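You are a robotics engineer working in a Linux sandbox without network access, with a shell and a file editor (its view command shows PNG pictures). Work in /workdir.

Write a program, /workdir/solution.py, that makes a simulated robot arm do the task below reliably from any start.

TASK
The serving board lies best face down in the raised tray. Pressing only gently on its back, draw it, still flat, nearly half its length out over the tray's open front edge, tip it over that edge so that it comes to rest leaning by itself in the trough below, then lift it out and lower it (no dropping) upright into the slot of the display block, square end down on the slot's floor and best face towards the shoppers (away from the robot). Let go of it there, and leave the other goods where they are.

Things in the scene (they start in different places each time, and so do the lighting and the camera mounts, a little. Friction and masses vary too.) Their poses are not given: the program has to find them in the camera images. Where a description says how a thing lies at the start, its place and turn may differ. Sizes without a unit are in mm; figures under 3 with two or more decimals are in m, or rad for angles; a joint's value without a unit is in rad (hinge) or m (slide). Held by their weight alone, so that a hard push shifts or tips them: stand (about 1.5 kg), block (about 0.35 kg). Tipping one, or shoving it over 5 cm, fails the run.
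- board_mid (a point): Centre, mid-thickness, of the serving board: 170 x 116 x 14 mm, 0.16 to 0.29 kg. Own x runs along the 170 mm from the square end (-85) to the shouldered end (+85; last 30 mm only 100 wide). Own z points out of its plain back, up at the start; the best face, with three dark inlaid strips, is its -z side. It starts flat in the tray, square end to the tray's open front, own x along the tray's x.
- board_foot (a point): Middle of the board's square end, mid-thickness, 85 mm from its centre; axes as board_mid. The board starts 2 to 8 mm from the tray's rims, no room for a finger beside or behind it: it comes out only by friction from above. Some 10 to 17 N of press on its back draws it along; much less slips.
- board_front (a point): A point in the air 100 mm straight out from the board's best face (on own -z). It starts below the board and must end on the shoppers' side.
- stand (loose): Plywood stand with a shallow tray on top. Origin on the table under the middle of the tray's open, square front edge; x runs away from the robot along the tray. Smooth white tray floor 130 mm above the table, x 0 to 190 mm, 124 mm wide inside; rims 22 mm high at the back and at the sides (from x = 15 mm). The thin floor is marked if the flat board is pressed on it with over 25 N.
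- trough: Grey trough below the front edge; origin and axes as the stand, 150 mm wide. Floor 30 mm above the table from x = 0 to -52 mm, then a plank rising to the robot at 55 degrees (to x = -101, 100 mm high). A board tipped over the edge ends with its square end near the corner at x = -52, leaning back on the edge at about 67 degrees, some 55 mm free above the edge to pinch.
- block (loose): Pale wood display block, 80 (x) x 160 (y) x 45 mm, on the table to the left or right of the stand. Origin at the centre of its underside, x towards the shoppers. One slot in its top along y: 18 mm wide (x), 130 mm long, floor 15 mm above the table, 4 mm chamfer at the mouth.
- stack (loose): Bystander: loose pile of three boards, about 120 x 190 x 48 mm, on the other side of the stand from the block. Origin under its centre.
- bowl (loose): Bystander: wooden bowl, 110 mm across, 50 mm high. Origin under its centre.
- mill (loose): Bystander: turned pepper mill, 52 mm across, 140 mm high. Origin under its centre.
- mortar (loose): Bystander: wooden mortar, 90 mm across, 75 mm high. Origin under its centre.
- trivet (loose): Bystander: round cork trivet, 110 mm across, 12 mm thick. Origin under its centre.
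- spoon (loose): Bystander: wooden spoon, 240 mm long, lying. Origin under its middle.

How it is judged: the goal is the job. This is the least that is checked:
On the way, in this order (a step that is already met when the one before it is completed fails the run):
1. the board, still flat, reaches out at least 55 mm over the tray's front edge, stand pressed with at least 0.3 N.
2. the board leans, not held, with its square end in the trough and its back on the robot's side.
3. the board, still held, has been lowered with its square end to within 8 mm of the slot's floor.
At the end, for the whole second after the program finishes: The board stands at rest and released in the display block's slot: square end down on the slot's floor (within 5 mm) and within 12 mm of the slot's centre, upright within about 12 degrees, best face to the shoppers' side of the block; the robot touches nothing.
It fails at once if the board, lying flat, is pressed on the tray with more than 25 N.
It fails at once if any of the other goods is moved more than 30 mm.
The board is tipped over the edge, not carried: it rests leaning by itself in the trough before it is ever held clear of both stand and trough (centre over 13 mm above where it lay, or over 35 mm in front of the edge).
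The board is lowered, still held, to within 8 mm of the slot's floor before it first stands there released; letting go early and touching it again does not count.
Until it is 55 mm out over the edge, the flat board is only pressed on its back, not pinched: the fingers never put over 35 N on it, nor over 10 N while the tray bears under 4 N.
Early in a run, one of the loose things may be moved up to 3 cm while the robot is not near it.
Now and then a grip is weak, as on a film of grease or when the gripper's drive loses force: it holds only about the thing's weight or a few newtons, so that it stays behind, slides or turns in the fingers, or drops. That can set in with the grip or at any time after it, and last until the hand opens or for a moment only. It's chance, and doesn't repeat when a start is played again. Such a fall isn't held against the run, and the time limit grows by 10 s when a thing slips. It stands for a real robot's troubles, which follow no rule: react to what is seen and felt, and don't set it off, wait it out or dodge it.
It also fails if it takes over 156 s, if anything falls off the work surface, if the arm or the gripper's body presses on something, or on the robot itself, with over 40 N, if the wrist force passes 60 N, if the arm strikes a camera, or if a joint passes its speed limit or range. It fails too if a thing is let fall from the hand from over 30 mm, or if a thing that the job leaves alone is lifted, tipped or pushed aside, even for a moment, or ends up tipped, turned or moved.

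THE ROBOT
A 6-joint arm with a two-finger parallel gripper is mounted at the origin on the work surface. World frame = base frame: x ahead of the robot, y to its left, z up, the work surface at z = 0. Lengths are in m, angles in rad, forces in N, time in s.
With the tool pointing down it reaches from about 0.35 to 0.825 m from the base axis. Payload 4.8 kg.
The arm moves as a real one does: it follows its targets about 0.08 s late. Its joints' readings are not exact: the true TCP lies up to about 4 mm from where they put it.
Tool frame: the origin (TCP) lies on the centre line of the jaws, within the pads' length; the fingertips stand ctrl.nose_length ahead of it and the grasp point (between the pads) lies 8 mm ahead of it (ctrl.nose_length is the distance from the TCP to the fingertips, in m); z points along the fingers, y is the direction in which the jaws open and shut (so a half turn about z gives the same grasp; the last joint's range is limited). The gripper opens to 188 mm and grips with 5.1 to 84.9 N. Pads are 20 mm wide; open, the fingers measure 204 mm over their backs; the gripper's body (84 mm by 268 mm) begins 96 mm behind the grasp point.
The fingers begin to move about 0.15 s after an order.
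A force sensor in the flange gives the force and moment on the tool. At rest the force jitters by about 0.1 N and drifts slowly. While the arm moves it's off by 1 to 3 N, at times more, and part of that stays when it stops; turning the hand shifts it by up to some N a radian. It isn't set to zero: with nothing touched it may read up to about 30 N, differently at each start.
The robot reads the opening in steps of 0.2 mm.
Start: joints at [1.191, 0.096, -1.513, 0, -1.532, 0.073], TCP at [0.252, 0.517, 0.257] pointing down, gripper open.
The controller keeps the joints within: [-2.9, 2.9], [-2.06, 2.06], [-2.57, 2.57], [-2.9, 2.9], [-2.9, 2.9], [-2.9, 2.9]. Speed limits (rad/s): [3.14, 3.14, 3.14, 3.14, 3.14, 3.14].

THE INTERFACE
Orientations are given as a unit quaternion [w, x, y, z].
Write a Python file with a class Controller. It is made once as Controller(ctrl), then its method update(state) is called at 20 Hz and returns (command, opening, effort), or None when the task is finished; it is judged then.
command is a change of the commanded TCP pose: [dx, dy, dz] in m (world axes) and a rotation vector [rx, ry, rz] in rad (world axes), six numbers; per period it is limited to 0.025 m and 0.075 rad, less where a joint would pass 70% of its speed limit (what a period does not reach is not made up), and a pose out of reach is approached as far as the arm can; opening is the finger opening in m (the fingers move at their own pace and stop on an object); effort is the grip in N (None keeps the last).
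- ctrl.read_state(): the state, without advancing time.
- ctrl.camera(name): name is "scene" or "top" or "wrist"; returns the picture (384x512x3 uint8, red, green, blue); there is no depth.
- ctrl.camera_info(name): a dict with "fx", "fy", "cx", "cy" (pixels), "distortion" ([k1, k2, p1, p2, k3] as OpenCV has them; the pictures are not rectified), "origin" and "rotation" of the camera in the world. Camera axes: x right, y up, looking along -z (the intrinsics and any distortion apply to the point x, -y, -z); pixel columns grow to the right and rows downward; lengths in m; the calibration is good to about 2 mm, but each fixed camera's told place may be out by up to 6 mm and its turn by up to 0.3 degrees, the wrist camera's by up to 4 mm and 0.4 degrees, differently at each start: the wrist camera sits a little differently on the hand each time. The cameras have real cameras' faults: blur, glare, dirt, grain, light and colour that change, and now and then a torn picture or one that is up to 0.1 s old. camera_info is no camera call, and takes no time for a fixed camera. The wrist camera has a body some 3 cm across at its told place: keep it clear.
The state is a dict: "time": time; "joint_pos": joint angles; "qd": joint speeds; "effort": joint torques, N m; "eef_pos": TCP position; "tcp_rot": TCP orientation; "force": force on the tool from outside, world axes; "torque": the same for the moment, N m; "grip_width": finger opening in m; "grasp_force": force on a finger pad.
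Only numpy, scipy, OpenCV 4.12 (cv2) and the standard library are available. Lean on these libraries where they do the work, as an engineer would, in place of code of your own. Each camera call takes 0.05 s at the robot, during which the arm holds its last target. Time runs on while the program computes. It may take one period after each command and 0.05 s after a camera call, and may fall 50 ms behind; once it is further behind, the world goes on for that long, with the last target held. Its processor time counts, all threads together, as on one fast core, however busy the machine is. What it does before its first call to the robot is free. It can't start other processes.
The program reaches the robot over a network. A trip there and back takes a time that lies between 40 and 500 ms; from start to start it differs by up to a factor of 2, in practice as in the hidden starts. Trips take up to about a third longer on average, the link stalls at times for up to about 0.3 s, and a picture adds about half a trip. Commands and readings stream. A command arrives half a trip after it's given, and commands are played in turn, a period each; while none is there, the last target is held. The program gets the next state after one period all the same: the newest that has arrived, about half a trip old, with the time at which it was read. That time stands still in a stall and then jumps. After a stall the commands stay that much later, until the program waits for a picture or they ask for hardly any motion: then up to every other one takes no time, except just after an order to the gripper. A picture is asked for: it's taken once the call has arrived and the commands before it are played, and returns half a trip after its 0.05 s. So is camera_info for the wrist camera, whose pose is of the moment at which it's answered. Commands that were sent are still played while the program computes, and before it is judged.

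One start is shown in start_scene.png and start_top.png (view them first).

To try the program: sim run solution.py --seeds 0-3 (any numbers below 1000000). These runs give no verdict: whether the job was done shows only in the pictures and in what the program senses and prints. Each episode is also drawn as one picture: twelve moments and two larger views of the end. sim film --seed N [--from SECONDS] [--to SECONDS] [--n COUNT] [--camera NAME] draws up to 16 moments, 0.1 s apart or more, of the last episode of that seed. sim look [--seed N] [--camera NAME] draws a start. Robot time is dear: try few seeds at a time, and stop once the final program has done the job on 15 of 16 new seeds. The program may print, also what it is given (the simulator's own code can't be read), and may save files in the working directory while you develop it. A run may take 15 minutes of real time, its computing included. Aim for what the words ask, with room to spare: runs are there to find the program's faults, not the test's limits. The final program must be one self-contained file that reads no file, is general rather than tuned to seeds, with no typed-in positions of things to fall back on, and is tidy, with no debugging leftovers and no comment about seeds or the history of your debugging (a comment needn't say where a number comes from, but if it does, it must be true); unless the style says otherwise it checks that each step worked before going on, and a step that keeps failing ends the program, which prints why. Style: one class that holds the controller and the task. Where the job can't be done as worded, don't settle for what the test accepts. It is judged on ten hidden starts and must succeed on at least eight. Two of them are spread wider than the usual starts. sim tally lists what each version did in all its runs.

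View /workdir/start_scene.png

View /workdir/start_top.png

```bash
cd /workdir; ls -la; sim --help; sim run --help; sim film --help; sim look --help; nproc; python3 -c "import cv2,scipy,numpy;print(cv2.__version__,scipy.__version__,numpy.__version__)"
```

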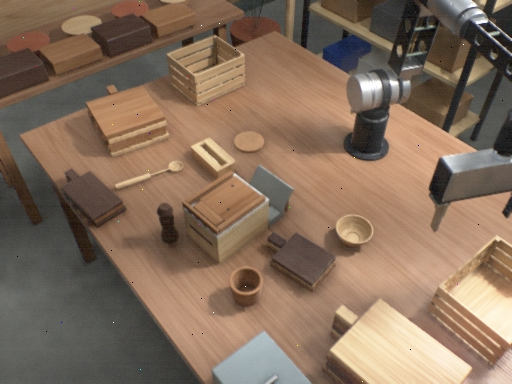

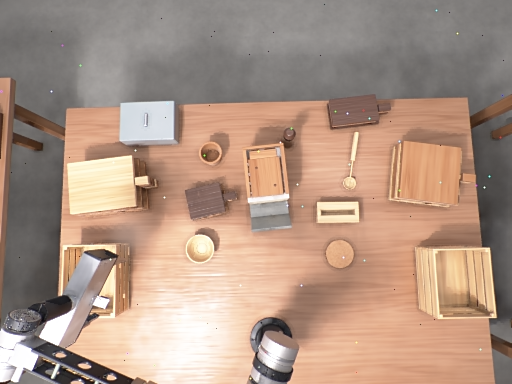

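```text
total 528
drwxr-xr-x  3 agent agent   4096 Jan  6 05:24 .
drwxr-xr-x 23 root  root    4096 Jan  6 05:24 ..
drwxr-xr-x  2 agent agent   4096 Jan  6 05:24 pics
-rw-r--r--  1 agent agent 313128 Jan  1  1970 start_scene.png
-rw-r--r--  1 agent agent 212112 Jan  1  1970 start_top.png
usage: sim [-h] {run,look,film,tally} ...

positional arguments:
  {run,look,film,tally}

options:
  -h, --help            show this help message and exit
usage: sim run [-h] [--seeds SEEDS] [--film] program

positional arguments:
  program

options:
  -h, --help     show this help message and exit
  --seeds SEEDS
  --film
usage: sim film [-h] [--seed SEED] [--from START] [--to STOP] [--n N]
                [--camera CAMERA]

options:
  -h, --help       show this help message and exit
  --seed SEED
  --from START
  --to STOP
  --n N
  --camera CAMERA
usage: sim look [-h] [--seed SEED] [--camera CAMERA]

options:
  -h, --help       show this help message and exit
  --seed SEED
  --camera CAMERA
4
4.12.0 1.16.1 2.3.5
```

```bash
cd /workdir; for s in 0 1 2 3; do sim look --seed $s; done; sim look --seed 0 --camera wrist; ls pics; sim tally
```

```text
picture: /workdir/pics/look_1.png
picture: /workdir/pics/look_2.png
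picture: /workdir/pics/look_3.png
picture: /workdir/pics/look_4.png
picture: /workdir/pics/look_5.png
look_1.png
look_2.png
look_3.png
look_4.png
look_5.png
no runs yet
```

```bash
cd /workdir; python3 -c "
import cv2,numpy as np
ims=[cv2.imread(f'pics/look_{i}.png') for i in range(1,6)]
print([i.shape for i in ims])"
```

View /workdir/pics/look_1.png

View /workdir/pics/look_5.png

```text
[(384, 512, 3), (384, 512, 3), (384, 512, 3), (384, 512, 3), (384, 512, 3)]
```

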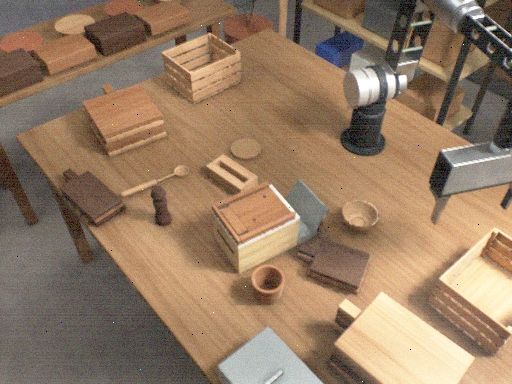

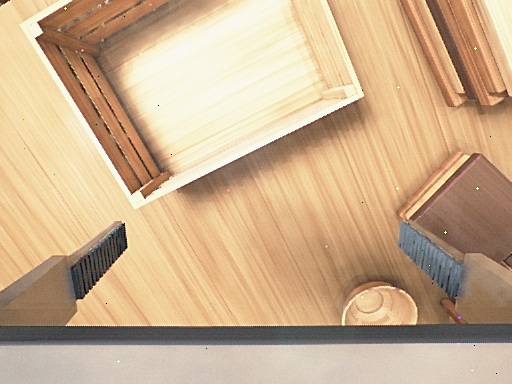

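```bash
cd /workdir; mkdir -p dev data; cat > dev/probe.py <<'E'
import numpy as np, pickle, time, os
class Controller:
    def __init__(s, ctrl):
        s.c=ctrl
        print([a for a in dir(ctrl) if not a.startswith('_')], ctrl.nose_length)
        print(ctrl.read_state())
        d={}
        for n in ('scene','top','wrist'):
            d[n]=(ctrl.camera(n),ctrl.camera_info(n)); print(n,d[n][1], ctrl.read_state()['time'])
        d['state']=ctrl.read_state()
        k=len(os.listdir('/workdir/data'))
        pickle.dump(d,open(f'/workdir/data/p{k}.pkl','wb'))
    def update(s,st):
        print(st)
        return None
E
sim run dev/probe.py --seeds 0-1; ls data pics
```

```text
seed 0: ran (4.41 s)
  peaks (forces smoothed over 0.04 s; joint_speed as a share of its limit): {'wrist_N': 0.06, 'joint_speed': 0.0}
  printed:
    ['MotionError', 'camera', 'camera_info', 'nose_length', 'read_state'] 0.019
    {'time': 0.0, 'joint_pos': array([ 1.19043341,  0.10124907, -1.51323082,  0.00463621, -1.52818265,
            0.07319197]), 'qd': array([ 0.00068211, -0.00039765, -0.00033919, -0.00047082, -0.00109065,
           -0.00013118]), 'effort': array([ 3.80547935e-03, -2.25618361e+01,  2.57723585e+01, -1.22059646e+00,
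            1.88078254e-02,  1.82437540e-03]), 'eef_pos': array([0.25081007, 0.51882382, 0.25436378]), 'tcp_rot': array([-0.00155293,  0.84803756,  0.5299308 , -0.00179949]), 'force': array([  3.41750638,   6.32561912, -10.57992148]), 'torque': array([ 0.14694624, -0.19505913, -0.06788492]), 'grasp_force': 0.0, 'grip_width': 0.188168}
    scene {'fx': 493.3333333333333, 'fy': 493.3333333333333, 'cx': 255.5, 'cy': 191.5, 'distortion': array([0., 0., 0., 0., 0.]), 'origin': array([1.1935362 , 0.78825671, 1.17917091]), 'rotation': array([0.32031384, 0.13132091, 0.34660884, 0.87178906])} 0.5583
    top {'fx': 313.576, 'fy': 313.208, 'cx': 259.348, 'cy': 194.332, 'distortion': array([-5.293e-02,  5.821e-02,  7.000e-05,  2.400e-04, -1.911e-02]), 'origin': array([0.40922567, 0.01132185, 1.25338791]), 'rotation': array([ 0.71003536,  0.03719054, -0.03647629, -0.70223652])} 1.3583
    wrist {'fx': 314.77600000000007, 'fy': 314.29600000000005, 'cx': 253.988, 'cy': 188.924, 'distortion': array([-0.05395,  0.05936, -0.00029,  0.0005 , -0.01968]), 'origin': array([0.28485102, 0.59577   , 0.43652079]), 'rotation': array([ 0.96594892, -0.12792592,  0.03183831, -0.22262965])} 2.8583
    {'time': 2.8583, 'joint_pos': array([ 1.19043849,  0.10128688, -1.51309907,  0.0046152 , -1.52818719,
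            0.07324066]), 'qd': array([ 0.00046981, -0.00013932, -0.00053811,  0.00037906, -0.00052655,
            0.00046128]), 'effort': array([ 6.59901215e-04, -2.25757609e+01,  2.57767651e+01, -1.21804242e+00,
            2.37351041e-02,  4.53067385e-03]), 'eef_pos': array([0.25083213, 0.51886703, 0.25441372]), 'tcp_rot': array([-0.00157082,  0.84804885,  0.52991281, -0.00175726]), 'force': array([  3.50341537,   6.33094278, -10.56194864]), 'torque': array([ 0.14362999, -0.20856351, -0.07122603]), 'grasp_force': 0.0, 'grip_width': 0.188168}
seed 1: ran (3.57 s)
  peaks (forces smoothed over 0.04 s; joint_speed as a share of its limit): {'wrist_N': 0.06, 'joint_speed': 0.0}
  printed:
    ['MotionError', 'camera', 'camera_info', 'nose_length', 'read_state'] 0.019
    {'time': 0.0, 'joint_pos': array([ 1.19045398,  0.10126792, -1.51325951,  0.00461574, -1.52817684,
            0.07324637]), 'qd': array([-1.89155065e-04,  2.16535048e-04, -1.53367308e-04,  1.11241559e-06,
            1.33381143e-03,  9.68153916e-04]), 'effort': array([ 4.74277900e-03, -2.25675040e+01,  2.57744978e+01, -1.21995457e+00,
            2.35840958e-02,  4.12050319e-03]), 'eef_pos': array([0.25080292, 0.51881848, 0.25433862]), 'tcp_rot': array([-0.00153229,  0.84804633,  0.52991678, -0.00181034]), 'force': array([ 0.87490209, -6.20353044, -2.73284714]), 'torque': array([-0.05349278,  0.0344771 , -0.076498  ]), 'grasp_force': 0.0, 'grip_width': 0.188168}
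    scene {'fx': 493.3333333333333, 'fy': 493.3333333333333, 'cx': 255.5, 'cy': 191.5, 'distortion': array([0., 0., 0., 0., 0.]), 'origin': array([1.17768705, 0.80900478, 1.17960896]), 'rotation': array([0.31444205, 0.11611549, 0.34754479, 0.87570315])} 0.4167
    top {'fx': 313.576, 'fy': 313.208, 'cx': 259.348, 'cy': 194.332, 'distortion': array([-5.293e-02,  5.821e-02,  7.000e-05,  2.400e-04, -1.911e-02]), 'origin': array([0.40858522, 0.03199782, 1.23527563]), 'rotation': array([ 0.71153241,  0.02928351, -0.04679809, -0.70048129])} 1.0417
    wrist {'fx': 314.77600000000007, 'fy': 314.29600000000005, 'cx': 253.988, 'cy': 188.924, 'distortion': array([-0.05395,  0.05936, -0.00029,  0.0005 , -0.01968]), 'origin': array([0.28484743, 0.59577217, 0.43651749]), 'rotation': array([ 0.965949  , -0.12792562,  0.03183824, -0.22262949])} 2.0833
    {'time': 2.0833, 'joint_pos': array([ 1.19045298,  0.10125928, -1.51312096,  0.00464653, -1.52817214,
            0.07323113]), 'qd': array([ 1.19693140e-03,  8.09932914e-04, -9.00587430e-04, -3.69856980e-05,
            6.91196572e-04,  8.02185257e-04]), 'effort': array([ 1.40490212e-03, -2.25716031e+01,  2.57792934e+01, -1.21163117e+00,
            2.00101799e-02, -3.05046601e-04]), 'eef_pos': array([0.25081322, 0.5188717 , 0.25441625]), 'tcp_rot': array([-0.00158957,  0.84804283,  0.5299224 , -0.00175814]), 'force': array([ 0.92017717, -6.01195789, -2.69577391]), 'torque': array([-0.07308449,  0.02680259, -0.08373502]), 'grasp_force': 0.0, 'grip_width': 0.188168}
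2 run
data:
p0.pkl
p1.pkl

pics:
look_1.png
look_2.png
look_3.png
look_4.png
look_5.png
```

```bash
cd /workdir; python3 -c "
import pickle,numpy as np,cv2
from scipy.spatial.transform import Rotation as R
np.set_printoptions(precision=4,suppress=True)
def Q(q): return R.from_quat(q,scalar_first=True).as_matrix()
for k in (0,1):
  d=pickle.load(open(f'data/p{k}.pkl','rb'))
  s=d['state'];Rt=Q(s['tcp_rot']);i=d['wrist'][1]
  print(Rt);print(Rt.T@(i['origin']-s['eef_pos']));print(Rt.T@Q(i['rotation']))
"
for s in 0 1 2 3 4 5 6 7; do sim look --seed $s --camera top; done
python3 -c "
import cv2,numpy as np
ims=[cv2.resize(cv2.imread(f'pics/look_{i}.png')[90:300,130:410],None,fx=1.75,fy=1.75,interpolation=cv2.INTER_CUBIC) for i in range(6,14)]
cv2.imwrite('pics/m.png',np.vstack([np.hstack(ims[:4]),np.hstack(ims[4:])]))"
```

View /workdir/pics/m.png

```text
[[ 0.4384  0.8988 -0.0047]
 [ 0.8988 -0.4384  0.0008]
 [-0.0013 -0.0046 -1.    ]]
[ 0.0838 -0.004  -0.1822]
[[ 0.0001  0.9656  0.2601]
 [ 1.     -0.0001 -0.    ]
 [-0.      0.2601 -0.9656]]
[[ 0.4384  0.8988 -0.0046]
 [ 0.8988 -0.4384  0.0008]
 [-0.0013 -0.0045 -1.    ]]
[ 0.0838 -0.004  -0.1822]
[[ 0.0002  0.9656  0.26  ]
 [ 1.     -0.0002 -0.    ]
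 [ 0.      0.26   -0.9656]]
picture: /workdir/pics/look_6.png
picture: /workdir/pics/look_7.png
picture: /workdir/pics/look_8.png
picture: /workdir/pics/look_9.png
picture: /workdir/pics/look_10.png
picture: /workdir/pics/look_11.png
picture: /workdir/pics/look_12.png
picture: /workdir/pics/look_13.png
```

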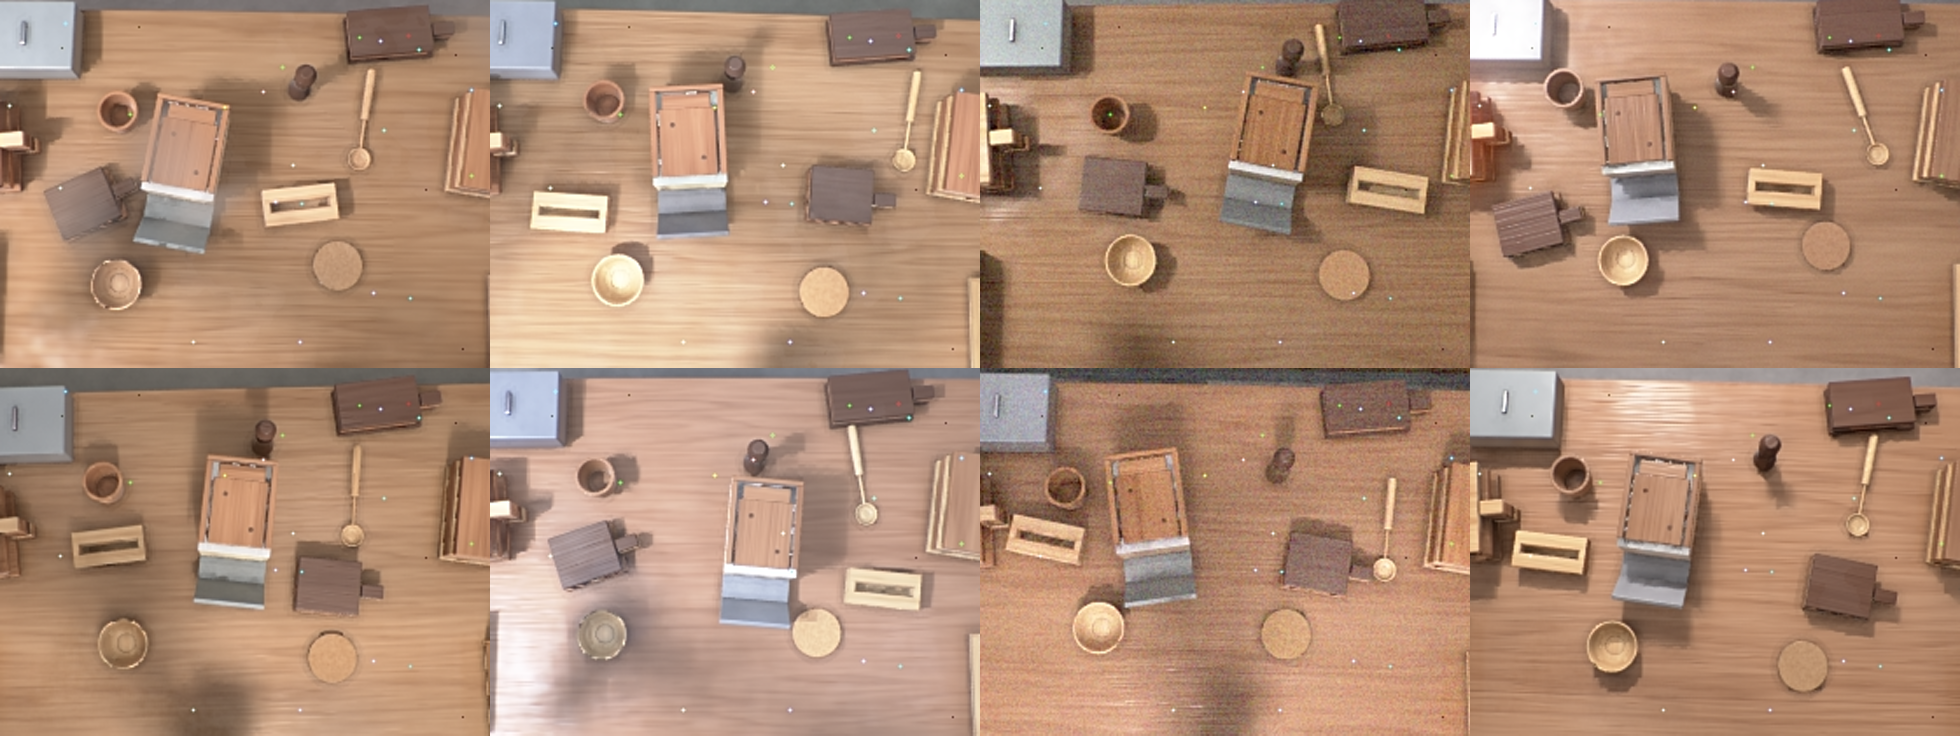

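```bash
cd /workdir; mkdir -p looks; time (for s in $(seq 0 47); do p=$(sim look --seed $s --camera top | awk '{print $2}'); mv $p looks/top_$s.png; done); sim tally
cat > dev/coarse.py <<'E'
import numpy as np, cv2, pickle, time
from scipy.spatial.transform import Rotation as Rot
d=pickle.load(open('data/p0.pkl','rb'));info=d['top'][1]
def project(info,P):
    R=Rot.from_quat(info['rotation'],scalar_first=True).as_matrix()
    c=(P-info['origin'])@R*[1,-1,-1]
    x,y=c[...,0]/c[...,2],c[...,1]/c[...,2]
    k1,k2,p1,p2,k3=info['distortion'];r=x*x+y*y;f=1+r*(k1+r*(k2+r*k3))
    return np.stack([info['fx']*(x*f+2*p1*x*y+p2*(r+2*x*x))+info['cx'],info['fy']*(y*f+p1*(r+2*y*y)+2*p2*x*y)+info['cy']],-1)
C=0.004
def search(ch,z,patches,half):
    xs=np.arange(0.2,0.95,C);ys=np.arange(-0.62,0.62,C)
    X,Y=np.meshgrid(xs,ys,indexing='ij')
    uv=project(info,np.stack([X,Y,X*0+z],-1)).astype(np.float32)
    plan=cv2.remap(ch,uv,None,cv2.INTER_LINEAR,borderMode=cv2.BORDER_REPLICATE)
    n=int(half/C);g=np.arange(-n,n+1)*C;A,B=np.meshgrid(g,g,indexing='ij')
    res=[]
    for yaw in np.radians(np.arange(-32,33,4)):
        a=A*np.cos(yaw)+B*np.sin(yaw);b=-A*np.sin(yaw)+B*np.cos(yaw)
        T=np.full(A.shape,np.nan,np.float32)
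        for x0,x1,w,v in patches: T[(a>=x0)&(a<=x1)&(abs(b)<=w)]=v
        m=~np.isnan(T);T=np.where(m,T-T[m].mean(),0).astype(np.float32);T/=np.linalg.norm(T);m=m.astype(np.float32)
        num=cv2.matchTemplate(plan,T,cv2.TM_CCORR);s1=cv2.matchTemplate(plan,m,cv2.TM_CCORR);s2=cv2.matchTemplate(plan*plan,m,cv2.TM_CCORR)
        res.append(num/np.sqrt(np.maximum(s2-s1*s1/m.sum(),0)+m.sum()*0.03**2))
    res=np.array(res);k,i,j=np.unravel_index(res.argmax(),res.shape);best=res.max()
    res[:,max(i-15,0):i+15,max(j-15,0):j+15]=0
    return np.array([xs[i+n],ys[j+n],np.radians(-32+4*k)]),best,res.max()
out=[]
for s in range(48):
    im=cv2.imread(f'looks/top_{s}.png')[...,::-1].copy()
    t=time.process_time()
    L=np.log(cv2.medianBlur(im,3).astype(np.float32)+8)
    st=search(L[...,2]-L[...,0],0.115,[(-.125,.15,.095,0),(-.1,.015,.072,1)],0.17)
    bl=search(L[...,1],0.045,[(-.055,.055,.095,0),(-.04,.04,.08,1),(-.009,.009,.065,0)],0.11)
    print(s,np.round(st[0],3),'%.2f %.2f'%st[1:],np.round(bl[0],3),'%.2f %.2f'%bl[1:],'%.2f'%(time.process_time()-t))
    v=im[...,::-1].copy()
    for p,z,c in ((st[0],.13,[(0,-.07),(0,.07),(.19,.07),(.19,-.07)]),(bl[0],.045,[(-.04,-.08),(-.04,.08),(.04,.08),(.04,-.08)])):
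        R=Rot.from_euler('z',p[2]).as_matrix()
        P=np.array([[*q,z] for q in c])@R.T+[p[0],p[1],0]
        cv2.polylines(v,[project(info,P).round().astype(np.int32)],True,(0,255,0))
    out.append(v[110:280,140:390])
cv2.imwrite('pics/m.png',np.vstack([np.hstack(out[i:i+8]) for i in range(0,48,8)]))
E
python3 dev/coarse.py
```

View /workdir/pics/m.png

```text
version 1, dev/probe.py: 2 runs, on seeds 0-1; peak wrist force 0 N, highest fall 0 mm, largest shift of a thing to be left alone 0 mm
The program as it stands hasn't run.
0 [ 0.496  0.1   -0.209] 0.87 0.77 [ 0.492 -0.156  0.14 ] 0.86 0.51 0.11
1 [0.524 0.056 0.   ] 0.89 0.86 [ 0.468  0.324 -0.07 ] 0.85 0.59 0.06
2 [ 0.548 -0.112 -0.209] 0.87 0.67 [ 0.532 -0.396 -0.14 ] 0.81 0.56 0.06
3 [0.548 0.116 0.07 ] 0.90 0.59 [ 0.532 -0.188 -0.07 ] 0.80 0.52 0.06
4 [ 0.524 -0.004  0.   ] 0.89 0.71 [0.544 0.264 0.14 ] 0.82 0.56 0.06
5 [ 0.48 -0.08 -0.07] 0.92 0.67 [ 0.46  -0.364 -0.07 ] 0.81 0.53 0.06
6 [0.532 0.112 0.14 ] 0.84 0.78 [ 0.556  0.356 -0.209] 0.82 0.65 0.06
7 [ 0.524  0.088 -0.14 ] 0.90 0.62 [ 0.532  0.324 -0.07 ] 0.79 0.45 0.07
8 [0.516 0.084 0.   ] 0.90 0.58 [ 0.492 -0.244 -0.07 ] 0.84 0.57 0.06
9 [0.548 0.096 0.209] 0.86 0.62 [ 0.516 -0.212  0.07 ] 0.74 0.53 0.07
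10 [0.476 0.032 0.   ] 0.91 0.68 [ 0.488 -0.256 -0.07 ] 0.84 0.62 0.07
11 [ 0.5   -0.156 -0.07 ] 0.74 0.65 [ 0.452  0.144 -0.14 ] 0.62 0.47 0.06
12 [ 0.44   0.088 -0.14 ] 0.93 0.70 [0.472 0.344 0.   ] 0.70 0.47 0.07
13 [ 0.544 -0.06   0.   ] 0.91 0.72 [ 0.548 -0.36   0.   ] 0.84 0.52 0.07
14 [ 0.492 -0.112 -0.14 ] 0.89 0.63 [0.496 0.164 0.   ] 0.83 0.49 0.06
15 [ 0.548 -0.012 -0.14 ] 0.90 0.63 [0.52  0.248 0.209] 0.75 0.46 0.07
16 [ 0.536 -0.132  0.14 ] 0.84 0.65 [0.508 0.124 0.14 ] 0.83 0.57 0.07
17 [ 0.424 -0.076  0.   ] 0.93 0.66 [0.416 0.2   0.   ] 0.73 0.48 0.07
18 [0.556 0.112 0.209] 0.85 0.67 [ 0.572  0.348 -0.14 ] 0.66 0.51 0.07
19 [0.448 0.084 0.14 ] 0.93 0.66 [ 0.432 -0.244  0.209] 0.65 0.45 0.06
20 [ 0.444 -0.008  0.14 ] 0.89 0.72 [ 0.436 -0.312  0.   ] 0.80 0.55 0.06
21 [0.476 0.116 0.07 ] 0.93 0.59 [ 0.48 -0.16 -0.07] 0.73 0.45 0.07
22 [ 0.464 -0.024  0.14 ] 0.90 0.82 [0.456 0.224 0.07 ] 0.83 0.52 0.06
23 [0.56  0.1   0.209] 0.88 0.63 [ 0.552 -0.172 -0.07 ] 0.76 0.46 0.06
24 [ 0.552 -0.016 -0.07 ] 0.86 0.61 [ 0.54   0.276 -0.14 ] 0.71 0.54 0.07
25 [0.508 0.012 0.14 ] 0.90 0.66 [ 0.516 -0.22  -0.14 ] 0.85 0.49 0.06
26 [ 0.544 -0.144 -0.14 ] 0.87 0.86 [0.552 0.128 0.07 ] 0.88 0.66 0.06
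27 [ 0.592 -0.088  0.209] 0.89 0.77 [ 0.6   -0.384  0.14 ] 0.73 0.46 0.07
28 [ 0.456  0.112 -0.14 ] 0.91 0.59 [0.428 0.356 0.14 ] 0.78 0.48 0.07
29 [0.544 0.008 0.   ] 0.88 0.68 [ 0.528  0.3   -0.14 ] 0.77 0.51 0.07
30 [0.436 0.064 0.   ] 0.92 0.66 [ 0.472 -0.212  0.07 ] 0.82 0.54 0.07
31 [0.512 0.032 0.   ] 0.89 0.59 [ 0.5    0.316 -0.07 ] 0.88 0.59 0.07
32 [ 0.524 -0.136 -0.07 ] 0.88 0.64 [ 0.532  0.168 -0.07 ] 0.68 0.55 0.06
33 [ 0.456  0.096 -0.14 ] 0.91 0.80 [ 0.44   0.368 -0.209] 0.63 0.48 0.07
34 [ 0.432 -0.02  -0.14 ] 0.92 0.58 [ 0.448 -0.324  0.07 ] 0.81 0.46 0.07
35 [0.428 0.    0.209] 0.87 0.60 [ 0.468 -0.284 -0.07 ] 0.80 0.58 0.06
36 [ 0.564 -0.032  0.   ] 0.86 0.57 [ 0.548 -0.292  0.14 ] 0.79 0.47 0.07
37 [0.492 0.076 0.07 ] 0.88 0.60 [ 0.476 -0.232  0.14 ] 0.81 0.59 0.07
38 [ 0.484 -0.084  0.07 ] 0.89 0.60 [ 0.472  0.204 -0.14 ] 0.83 0.54 0.07
39 [0.476 0.016 0.209] 0.88 0.62 [ 0.44   0.236 -0.14 ] 0.82 0.54 0.07
40 [ 0.464 -0.04  -0.14 ] 0.90 0.64 [ 0.46  -0.368 -0.14 ] 0.85 0.58 0.06
41 [ 0.44 -0.06  0.  ] 0.89 0.63 [ 0.472 -0.376  0.   ] 0.85 0.50 0.06
42 [ 0.564 -0.044  0.   ] 0.86 0.76 [ 0.548 -0.296  0.14 ] 0.75 0.49 0.07
43 [0.576 0.064 0.   ] 0.87 0.71 [0.556 0.332 0.07 ] 0.87 0.69 0.06
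44 [ 0.544 -0.08   0.14 ] 0.87 0.58 [0.56  0.164 0.07 ] 0.75 0.48 0.05
45 [0.564 0.02  0.   ] 0.88 0.62 [ 0.576  0.336 -0.07 ] 0.83 0.50 0.06
46 [ 0.564 -0.056  0.209] 0.89 0.69 [0.516 0.156 0.07 ] 0.80 0.49 0.06
47 [ 0.544  0.08  -0.209] 0.90 0.83 [0.532 0.316 0.209] 0.83 0.45 0.06

real	1m8.289s
user	0m1.479s
sys	0m0.399s
```

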